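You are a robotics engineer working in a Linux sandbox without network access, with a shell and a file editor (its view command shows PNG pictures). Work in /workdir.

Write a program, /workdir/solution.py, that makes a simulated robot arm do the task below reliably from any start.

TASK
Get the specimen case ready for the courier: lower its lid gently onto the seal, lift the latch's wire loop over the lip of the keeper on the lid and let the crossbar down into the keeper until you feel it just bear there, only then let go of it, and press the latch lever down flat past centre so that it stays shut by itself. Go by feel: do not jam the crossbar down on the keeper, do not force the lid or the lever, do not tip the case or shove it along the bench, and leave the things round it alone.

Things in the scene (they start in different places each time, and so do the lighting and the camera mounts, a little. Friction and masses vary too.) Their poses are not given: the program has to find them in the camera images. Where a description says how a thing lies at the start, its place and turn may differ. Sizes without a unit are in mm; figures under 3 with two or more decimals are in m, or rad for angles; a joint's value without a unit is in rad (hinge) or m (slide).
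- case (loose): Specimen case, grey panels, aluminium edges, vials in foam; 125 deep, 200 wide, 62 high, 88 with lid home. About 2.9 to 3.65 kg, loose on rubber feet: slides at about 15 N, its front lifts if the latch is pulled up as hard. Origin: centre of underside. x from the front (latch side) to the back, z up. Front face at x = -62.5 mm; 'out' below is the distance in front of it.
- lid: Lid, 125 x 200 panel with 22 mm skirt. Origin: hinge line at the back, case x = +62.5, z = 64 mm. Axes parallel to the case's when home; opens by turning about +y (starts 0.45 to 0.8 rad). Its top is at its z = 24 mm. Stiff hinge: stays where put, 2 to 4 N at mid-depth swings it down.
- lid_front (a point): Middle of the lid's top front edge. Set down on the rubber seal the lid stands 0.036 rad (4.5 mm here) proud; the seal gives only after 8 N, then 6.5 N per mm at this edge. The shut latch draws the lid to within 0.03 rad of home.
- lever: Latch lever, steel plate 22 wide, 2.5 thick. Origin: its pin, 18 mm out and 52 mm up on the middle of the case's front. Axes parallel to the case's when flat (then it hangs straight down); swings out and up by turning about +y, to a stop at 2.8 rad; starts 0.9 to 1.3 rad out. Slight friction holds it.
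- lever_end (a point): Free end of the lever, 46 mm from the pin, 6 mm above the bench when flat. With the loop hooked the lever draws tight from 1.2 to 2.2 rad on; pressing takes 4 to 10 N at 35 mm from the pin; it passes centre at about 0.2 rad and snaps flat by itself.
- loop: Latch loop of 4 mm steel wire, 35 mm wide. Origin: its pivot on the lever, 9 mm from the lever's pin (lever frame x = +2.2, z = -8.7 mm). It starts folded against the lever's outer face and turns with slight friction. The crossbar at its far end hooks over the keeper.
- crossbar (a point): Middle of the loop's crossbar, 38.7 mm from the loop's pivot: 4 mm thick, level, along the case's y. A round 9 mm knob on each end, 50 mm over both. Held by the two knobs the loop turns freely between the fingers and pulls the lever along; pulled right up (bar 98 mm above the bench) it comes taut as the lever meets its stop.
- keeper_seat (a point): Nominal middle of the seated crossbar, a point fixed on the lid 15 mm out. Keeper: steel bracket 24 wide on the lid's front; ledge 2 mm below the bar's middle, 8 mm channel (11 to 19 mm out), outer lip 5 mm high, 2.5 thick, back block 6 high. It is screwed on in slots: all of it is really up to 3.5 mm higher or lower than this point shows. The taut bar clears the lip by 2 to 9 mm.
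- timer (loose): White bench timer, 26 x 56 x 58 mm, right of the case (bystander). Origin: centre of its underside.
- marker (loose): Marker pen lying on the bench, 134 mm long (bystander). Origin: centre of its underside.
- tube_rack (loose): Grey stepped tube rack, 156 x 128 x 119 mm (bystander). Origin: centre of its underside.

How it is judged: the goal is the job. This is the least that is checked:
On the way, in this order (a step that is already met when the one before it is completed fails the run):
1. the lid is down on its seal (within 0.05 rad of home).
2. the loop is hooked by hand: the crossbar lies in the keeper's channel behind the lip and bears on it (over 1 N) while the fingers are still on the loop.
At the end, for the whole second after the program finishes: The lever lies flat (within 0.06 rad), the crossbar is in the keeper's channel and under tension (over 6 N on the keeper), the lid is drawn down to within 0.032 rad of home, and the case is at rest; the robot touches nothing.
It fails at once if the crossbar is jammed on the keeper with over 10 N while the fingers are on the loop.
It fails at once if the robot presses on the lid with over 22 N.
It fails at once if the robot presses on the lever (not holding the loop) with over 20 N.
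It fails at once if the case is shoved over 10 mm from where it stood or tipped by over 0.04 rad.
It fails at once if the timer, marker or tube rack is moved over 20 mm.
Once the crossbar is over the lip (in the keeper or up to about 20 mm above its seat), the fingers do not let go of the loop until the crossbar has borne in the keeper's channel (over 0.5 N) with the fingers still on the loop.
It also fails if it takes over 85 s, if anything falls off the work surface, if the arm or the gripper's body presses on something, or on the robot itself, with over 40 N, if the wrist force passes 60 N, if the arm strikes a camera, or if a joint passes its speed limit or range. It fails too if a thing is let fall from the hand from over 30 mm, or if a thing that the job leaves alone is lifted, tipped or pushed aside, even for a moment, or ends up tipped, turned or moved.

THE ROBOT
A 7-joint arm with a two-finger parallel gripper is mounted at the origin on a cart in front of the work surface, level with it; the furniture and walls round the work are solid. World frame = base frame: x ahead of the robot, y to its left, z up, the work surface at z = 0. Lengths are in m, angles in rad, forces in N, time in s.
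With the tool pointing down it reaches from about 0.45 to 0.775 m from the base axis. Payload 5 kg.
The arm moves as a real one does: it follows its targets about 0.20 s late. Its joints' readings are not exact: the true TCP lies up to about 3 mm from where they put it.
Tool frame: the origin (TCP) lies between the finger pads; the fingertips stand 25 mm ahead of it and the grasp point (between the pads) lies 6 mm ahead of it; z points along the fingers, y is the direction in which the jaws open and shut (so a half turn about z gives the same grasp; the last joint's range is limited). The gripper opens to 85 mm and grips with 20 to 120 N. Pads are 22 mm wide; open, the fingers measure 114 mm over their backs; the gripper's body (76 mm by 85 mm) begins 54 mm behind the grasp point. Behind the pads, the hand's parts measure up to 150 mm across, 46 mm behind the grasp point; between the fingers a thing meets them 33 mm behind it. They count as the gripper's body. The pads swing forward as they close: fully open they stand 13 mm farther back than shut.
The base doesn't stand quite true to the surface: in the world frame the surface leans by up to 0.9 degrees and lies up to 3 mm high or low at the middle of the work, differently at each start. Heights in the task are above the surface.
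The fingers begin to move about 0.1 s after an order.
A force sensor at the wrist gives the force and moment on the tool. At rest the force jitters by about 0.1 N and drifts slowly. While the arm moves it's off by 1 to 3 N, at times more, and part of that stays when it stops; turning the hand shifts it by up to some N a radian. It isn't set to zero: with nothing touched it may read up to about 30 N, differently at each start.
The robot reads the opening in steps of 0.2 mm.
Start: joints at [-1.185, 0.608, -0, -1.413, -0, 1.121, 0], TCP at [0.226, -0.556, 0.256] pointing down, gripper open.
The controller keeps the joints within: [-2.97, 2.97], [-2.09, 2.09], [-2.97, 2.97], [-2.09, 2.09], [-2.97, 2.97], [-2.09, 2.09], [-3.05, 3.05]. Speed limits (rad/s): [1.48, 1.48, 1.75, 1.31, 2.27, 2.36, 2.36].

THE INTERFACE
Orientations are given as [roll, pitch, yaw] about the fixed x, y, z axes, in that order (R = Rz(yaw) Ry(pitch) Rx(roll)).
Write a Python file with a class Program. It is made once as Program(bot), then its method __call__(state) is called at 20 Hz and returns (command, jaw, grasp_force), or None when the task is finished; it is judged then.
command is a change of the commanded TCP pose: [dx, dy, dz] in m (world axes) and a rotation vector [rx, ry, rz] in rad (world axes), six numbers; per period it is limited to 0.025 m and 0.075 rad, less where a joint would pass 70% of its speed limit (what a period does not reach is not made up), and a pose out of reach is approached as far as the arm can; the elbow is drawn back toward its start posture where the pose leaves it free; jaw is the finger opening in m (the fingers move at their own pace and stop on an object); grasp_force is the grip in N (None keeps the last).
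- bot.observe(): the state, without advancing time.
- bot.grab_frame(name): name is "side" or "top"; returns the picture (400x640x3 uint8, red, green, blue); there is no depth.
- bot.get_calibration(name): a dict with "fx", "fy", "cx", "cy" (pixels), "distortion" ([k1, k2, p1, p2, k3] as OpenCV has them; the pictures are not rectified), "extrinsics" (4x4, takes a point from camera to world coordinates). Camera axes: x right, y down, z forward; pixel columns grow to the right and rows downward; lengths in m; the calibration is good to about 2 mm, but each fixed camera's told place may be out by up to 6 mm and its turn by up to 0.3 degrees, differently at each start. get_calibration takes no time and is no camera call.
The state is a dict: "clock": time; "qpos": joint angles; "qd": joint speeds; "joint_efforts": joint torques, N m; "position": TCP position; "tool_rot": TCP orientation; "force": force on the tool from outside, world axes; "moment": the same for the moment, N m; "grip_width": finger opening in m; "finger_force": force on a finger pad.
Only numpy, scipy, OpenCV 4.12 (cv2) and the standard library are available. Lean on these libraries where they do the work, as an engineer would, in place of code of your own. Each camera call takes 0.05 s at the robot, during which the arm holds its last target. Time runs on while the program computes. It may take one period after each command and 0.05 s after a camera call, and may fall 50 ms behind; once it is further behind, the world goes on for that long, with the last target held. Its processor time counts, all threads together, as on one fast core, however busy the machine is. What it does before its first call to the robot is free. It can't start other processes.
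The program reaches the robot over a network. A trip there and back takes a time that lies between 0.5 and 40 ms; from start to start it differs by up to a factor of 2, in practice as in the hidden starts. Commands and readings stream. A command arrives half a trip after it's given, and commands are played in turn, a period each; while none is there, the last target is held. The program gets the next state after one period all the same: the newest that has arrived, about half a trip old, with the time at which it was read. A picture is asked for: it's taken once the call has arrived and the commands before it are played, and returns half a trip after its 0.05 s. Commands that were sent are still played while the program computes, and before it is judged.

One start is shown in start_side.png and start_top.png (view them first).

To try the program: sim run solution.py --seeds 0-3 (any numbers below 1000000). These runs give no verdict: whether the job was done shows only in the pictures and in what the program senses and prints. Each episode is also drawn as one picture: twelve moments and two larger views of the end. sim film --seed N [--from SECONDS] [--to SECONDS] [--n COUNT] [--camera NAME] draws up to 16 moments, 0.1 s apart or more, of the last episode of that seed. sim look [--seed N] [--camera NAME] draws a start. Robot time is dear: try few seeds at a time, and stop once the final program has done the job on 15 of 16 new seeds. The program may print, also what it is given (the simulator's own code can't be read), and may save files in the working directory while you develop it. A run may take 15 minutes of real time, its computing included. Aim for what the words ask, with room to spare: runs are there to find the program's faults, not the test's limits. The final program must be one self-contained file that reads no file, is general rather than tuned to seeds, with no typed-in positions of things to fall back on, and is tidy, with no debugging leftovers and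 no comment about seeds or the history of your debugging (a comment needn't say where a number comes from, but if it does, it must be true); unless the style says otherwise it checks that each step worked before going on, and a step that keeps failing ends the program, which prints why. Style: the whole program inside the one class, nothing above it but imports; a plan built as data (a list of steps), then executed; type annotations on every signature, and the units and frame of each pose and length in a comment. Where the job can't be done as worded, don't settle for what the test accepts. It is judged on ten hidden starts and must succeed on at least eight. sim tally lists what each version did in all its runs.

View /workdir/start_side.png

View /workdir/start_top.png

```bash
cd /workdir; ls -la; sim --help; sim run --help; sim look --help; sim film --help; python3 -V; nproc; python3 -c "import matplotlib, PIL"
```

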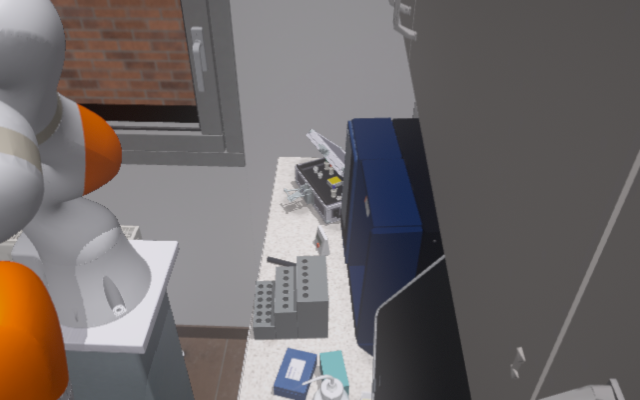

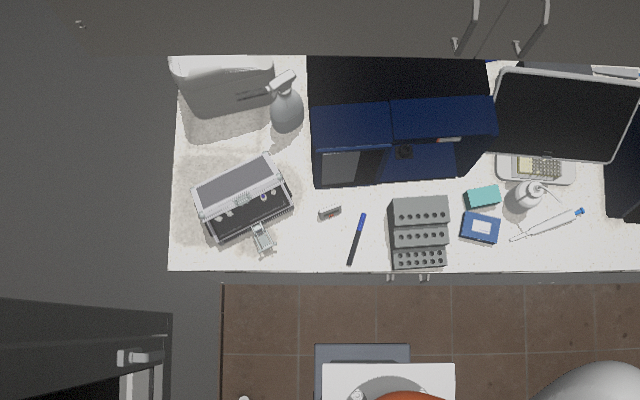

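```text
total 648
drwxr-xr-x  3 agent agent   4096 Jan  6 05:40 .
drwxr-xr-x 23 root  root    4096 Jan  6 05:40 ..
drwxr-xr-x  2 agent agent   4096 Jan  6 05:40 pics
-rw-r--r--  1 agent agent 235797 Jan  1  1970 start_side.png
-rw-r--r--  1 agent agent 413024 Jan  1  1970 start_top.png
usage: sim [-h] {run,look,film,tally} ...

positional arguments:
  {run,look,film,tally}

options:
  -h, --help            show this help message and exit
usage: sim run [-h] [--seeds SEEDS] [--film] program

positional arguments:
  program

options:
  -h, --help     show this help message and exit
  --seeds SEEDS
  --film
usage: sim look [-h] [--seed SEED] [--camera CAMERA]

options:
  -h, --help       show this help message and exit
  --seed SEED
  --camera CAMERA
usage: sim film [-h] [--seed SEED] [--from START] [--to STOP] [--n N]
                [--camera CAMERA]

options:
  -h, --help       show this help message and exit
  --seed SEED
  --from START
  --to STOP
  --n N
  --camera CAMERA
Python 3.13.15
4
Traceback (most recent call last):
  File "<string>", line 1, in <module>
    import matplotlib, PIL
ModuleNotFoundError: No module named 'matplotlib'
```

```bash
cd /workdir; mkdir -p d; cat > grab.py <<'E'
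import numpy as np, cv2, pickle, os, time
class Program:
    def __init__(s,bot):
        s.bot=bot
    def __call__(s,st):
        b=s.bot
        d={n:[b.grab_frame(n) for _ in range(3)] for n in('side','top')}
        d['cal']={n:b.get_calibration(n) for n in('side','top')}
        d['st']=st
        k=len(os.listdir('d'))
        pickle.dump(d,open(f'd/{k}.pkl','wb'))
        print(k,d['cal'],st)
        return None
E
sim run grab.py --seeds 0-1; ls d pics; sim look --seed 2; sim look --seed 2 --camera foo; sim tally
```

```text
seed 0: ran (1.73 s)
  peaks (forces smoothed over 0.04 s; joint_speed as a share of its limit): {'wrist_N': 0.02, 'joint_speed': 0.0}
  printed:
    0 {'side': {'fx': 561.8279426216583, 'fy': 561.8279426216583, 'cx': 317.9413509179052, 'cy': 200.52488829288535, 'distortion': array([-0.01933473,  0.        ,  0.        ,  0.        ,  0.        ]), 'extrinsics': array([[ 0.99918369,  0.00786966, -0.03962339,  0.53696626],
           [ 0.03588686, -0.62328985,  0.78116701, -0.86475446],
           [-0.01854933, -0.7819513 , -0.62306347,  0.94257091],
           [ 0.        ,  0.        ,  0.        ,  1.        ]])}, 'top': {'fx': 597.4363337129513, 'fy': 597.4363337129513, 'cx': 322.46478005230904, 'cy': 202.14353770179883, 'distortion': array([-0.17786341,  0.        ,  0.        ,  0.        ,  0.        ]), 'extrinsics': array([[ 0.00258878, -0.98350345,  0.18087083,  0.2678989 ],
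           [-0.99997878, -0.00146487,  0.00634719,  0.17225427],
           [-0.00597753, -0.18088343, -0.98348638,  1.42033535],
           [ 0.        ,  0.        ,  0.        ,  1.        ]])}} {'clock': 0.0, 'qpos': array([-1.18500220e+00,  6.07798962e-01,  4.17358739e-06, -1.41319887e+00,
           -8.86007974e-08,  1.12059351e+00,  4.24899517e-06]), 'qd': array([-0.00131885, -0.00064303, -0.001202  ,  0.00010325,  0.0009327 ,
            0.00265888,  0.00023517]), 'joint_efforts': array([-1.77919173e-01, -5.79266517e+01, -5.03004764e-01,  2.40376679e+01,
           -6.46060643e-01, -2.34314255e-02,  2.33255532e-02]), 'position': array([ 0.22577543, -0.55588998,  0.25632212]), 'tool_rot': array([-3.14159035e+00, -1.31627668e-06, -1.18500298e+00]), 'force': array([ 2.9272032 ,  5.33916893, -8.9248051 ]), 'moment': array([ 0.16939671, -0.01474786,  0.04475794]), 'finger_force': 0.0, 'grip_width': 0.085312}
seed 1: ran (1.75 s)
  peaks (forces smoothed over 0.04 s; joint_speed as a share of its limit): {'wrist_N': 0.03, 'joint_speed': 0.0}
  printed:
    1 {'side': {'fx': 561.8279426216583, 'fy': 561.8279426216583, 'cx': 317.9413509179052, 'cy': 200.52488829288535, 'distortion': array([-0.01933473,  0.        ,  0.        ,  0.        ,  0.        ]), 'extrinsics': array([[ 0.99802739,  0.02204001, -0.05878401,  0.56637924],
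           [ 0.05889997, -0.65279293,  0.75524313, -0.85105806],
           [-0.02172822, -0.75721571, -0.65280338,  0.97157065],
           [ 0.        ,  0.        ,  0.        ,  1.        ]])}, 'top': {'fx': 597.4363337129513, 'fy': 597.4363337129513, 'cx': 322.46478005230904, 'cy': 202.14353770179883, 'distortion': array([-0.17786341,  0.        ,  0.        ,  0.        ,  0.        ]), 'extrinsics': array([[-0.01903086, -0.98929894,  0.14465626,  0.2848723 ],
           [-0.99980741,  0.01813682, -0.00749685,  0.17458307],
           [ 0.00479303, -0.14477107, -0.98945357,  1.41559901],
           [ 0.        ,  0.        ,  0.        ,  1.        ]])}} {'clock': 0.0, 'qpos': array([-1.18499943e+00,  6.07801498e-01,  5.90493522e-07, -1.41320164e+00,
            8.54665170e-07,  1.12060060e+00, -1.07698516e-06]), 'qd': array([-0.00112298, -0.00014197,  0.00115761,  0.00134261,  0.00065909,
            0.00174281,  0.00035686]), 'joint_efforts': array([ 6.83678859e-01, -5.80363757e+01, -8.42645173e-02,  2.40107116e+01,
           -5.85545089e-01, -2.90055203e-03,  2.29514672e-02]), 'position': array([ 0.22577405, -0.55588681,  0.2563196 ]), 'tool_rot': array([-3.14159155e+00,  1.10884446e-05, -1.18499824e+00]), 'force': array([ 0.71582306, -5.29455245, -2.30690111]), 'moment': array([ 0.01489969, -0.00805579,  0.00493284]), 'finger_force': 0.0, 'grip_width': 0.085312}
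2 run
d:
0.pkl
1.pkl

pics:
picture: /workdir/pics/look_1.png
version 1, grab.py: 2 runs, on seeds 0-1; peak wrist force 0 N, highest fall 0 mm, largest shift of a thing to be left alone 1 mm
The program as it stands hasn't run.
refused: cameras: side, top
```

```bash
cd /workdir; sim run grab.py --seeds 2-7 | grep -c ran; cat > v.py <<'E'
import pickle,cv2,numpy as np,sys
def proj(c,P):
    T=np.linalg.inv(c['extrinsics']);K=np.array([[c['fx'],0,c['cx']],[0,c['fy'],c['cy']],[0,0,1]])
    return cv2.projectPoints(np.array(P,float).reshape(-1,3),cv2.Rodrigues(T[:3,:3])[0],T[:3,3],K,c['distortion'])[0].reshape(-1,2)
for n in('top','side'):
  ims=[]
  for k in range(8):
    d=pickle.load(open(f'd/{k}.pkl','rb'))
    u=proj(d['cal'][n],[0.6,0.29,0.05])[0].astype(int)
    im=np.mean(d[n],0).astype(np.uint8)
    w=80 if n=='top' else 64
    c=im[u[1]-w:u[1]+w,u[0]-w:u[0]+w]
    ims.append(cv2.resize(c,(480,480),interpolation=cv2.INTER_CUBIC))
  cv2.imwrite(f'pics/{n}.png',np.vstack([np.hstack(ims[:4]),np.hstack(ims[4:])])[...,::-1])
E
python3 v.py
```

View /workdir/pics/top.png

View /workdir/pics/side.png

View /workdir/pics/look_1.png

```text
6
```

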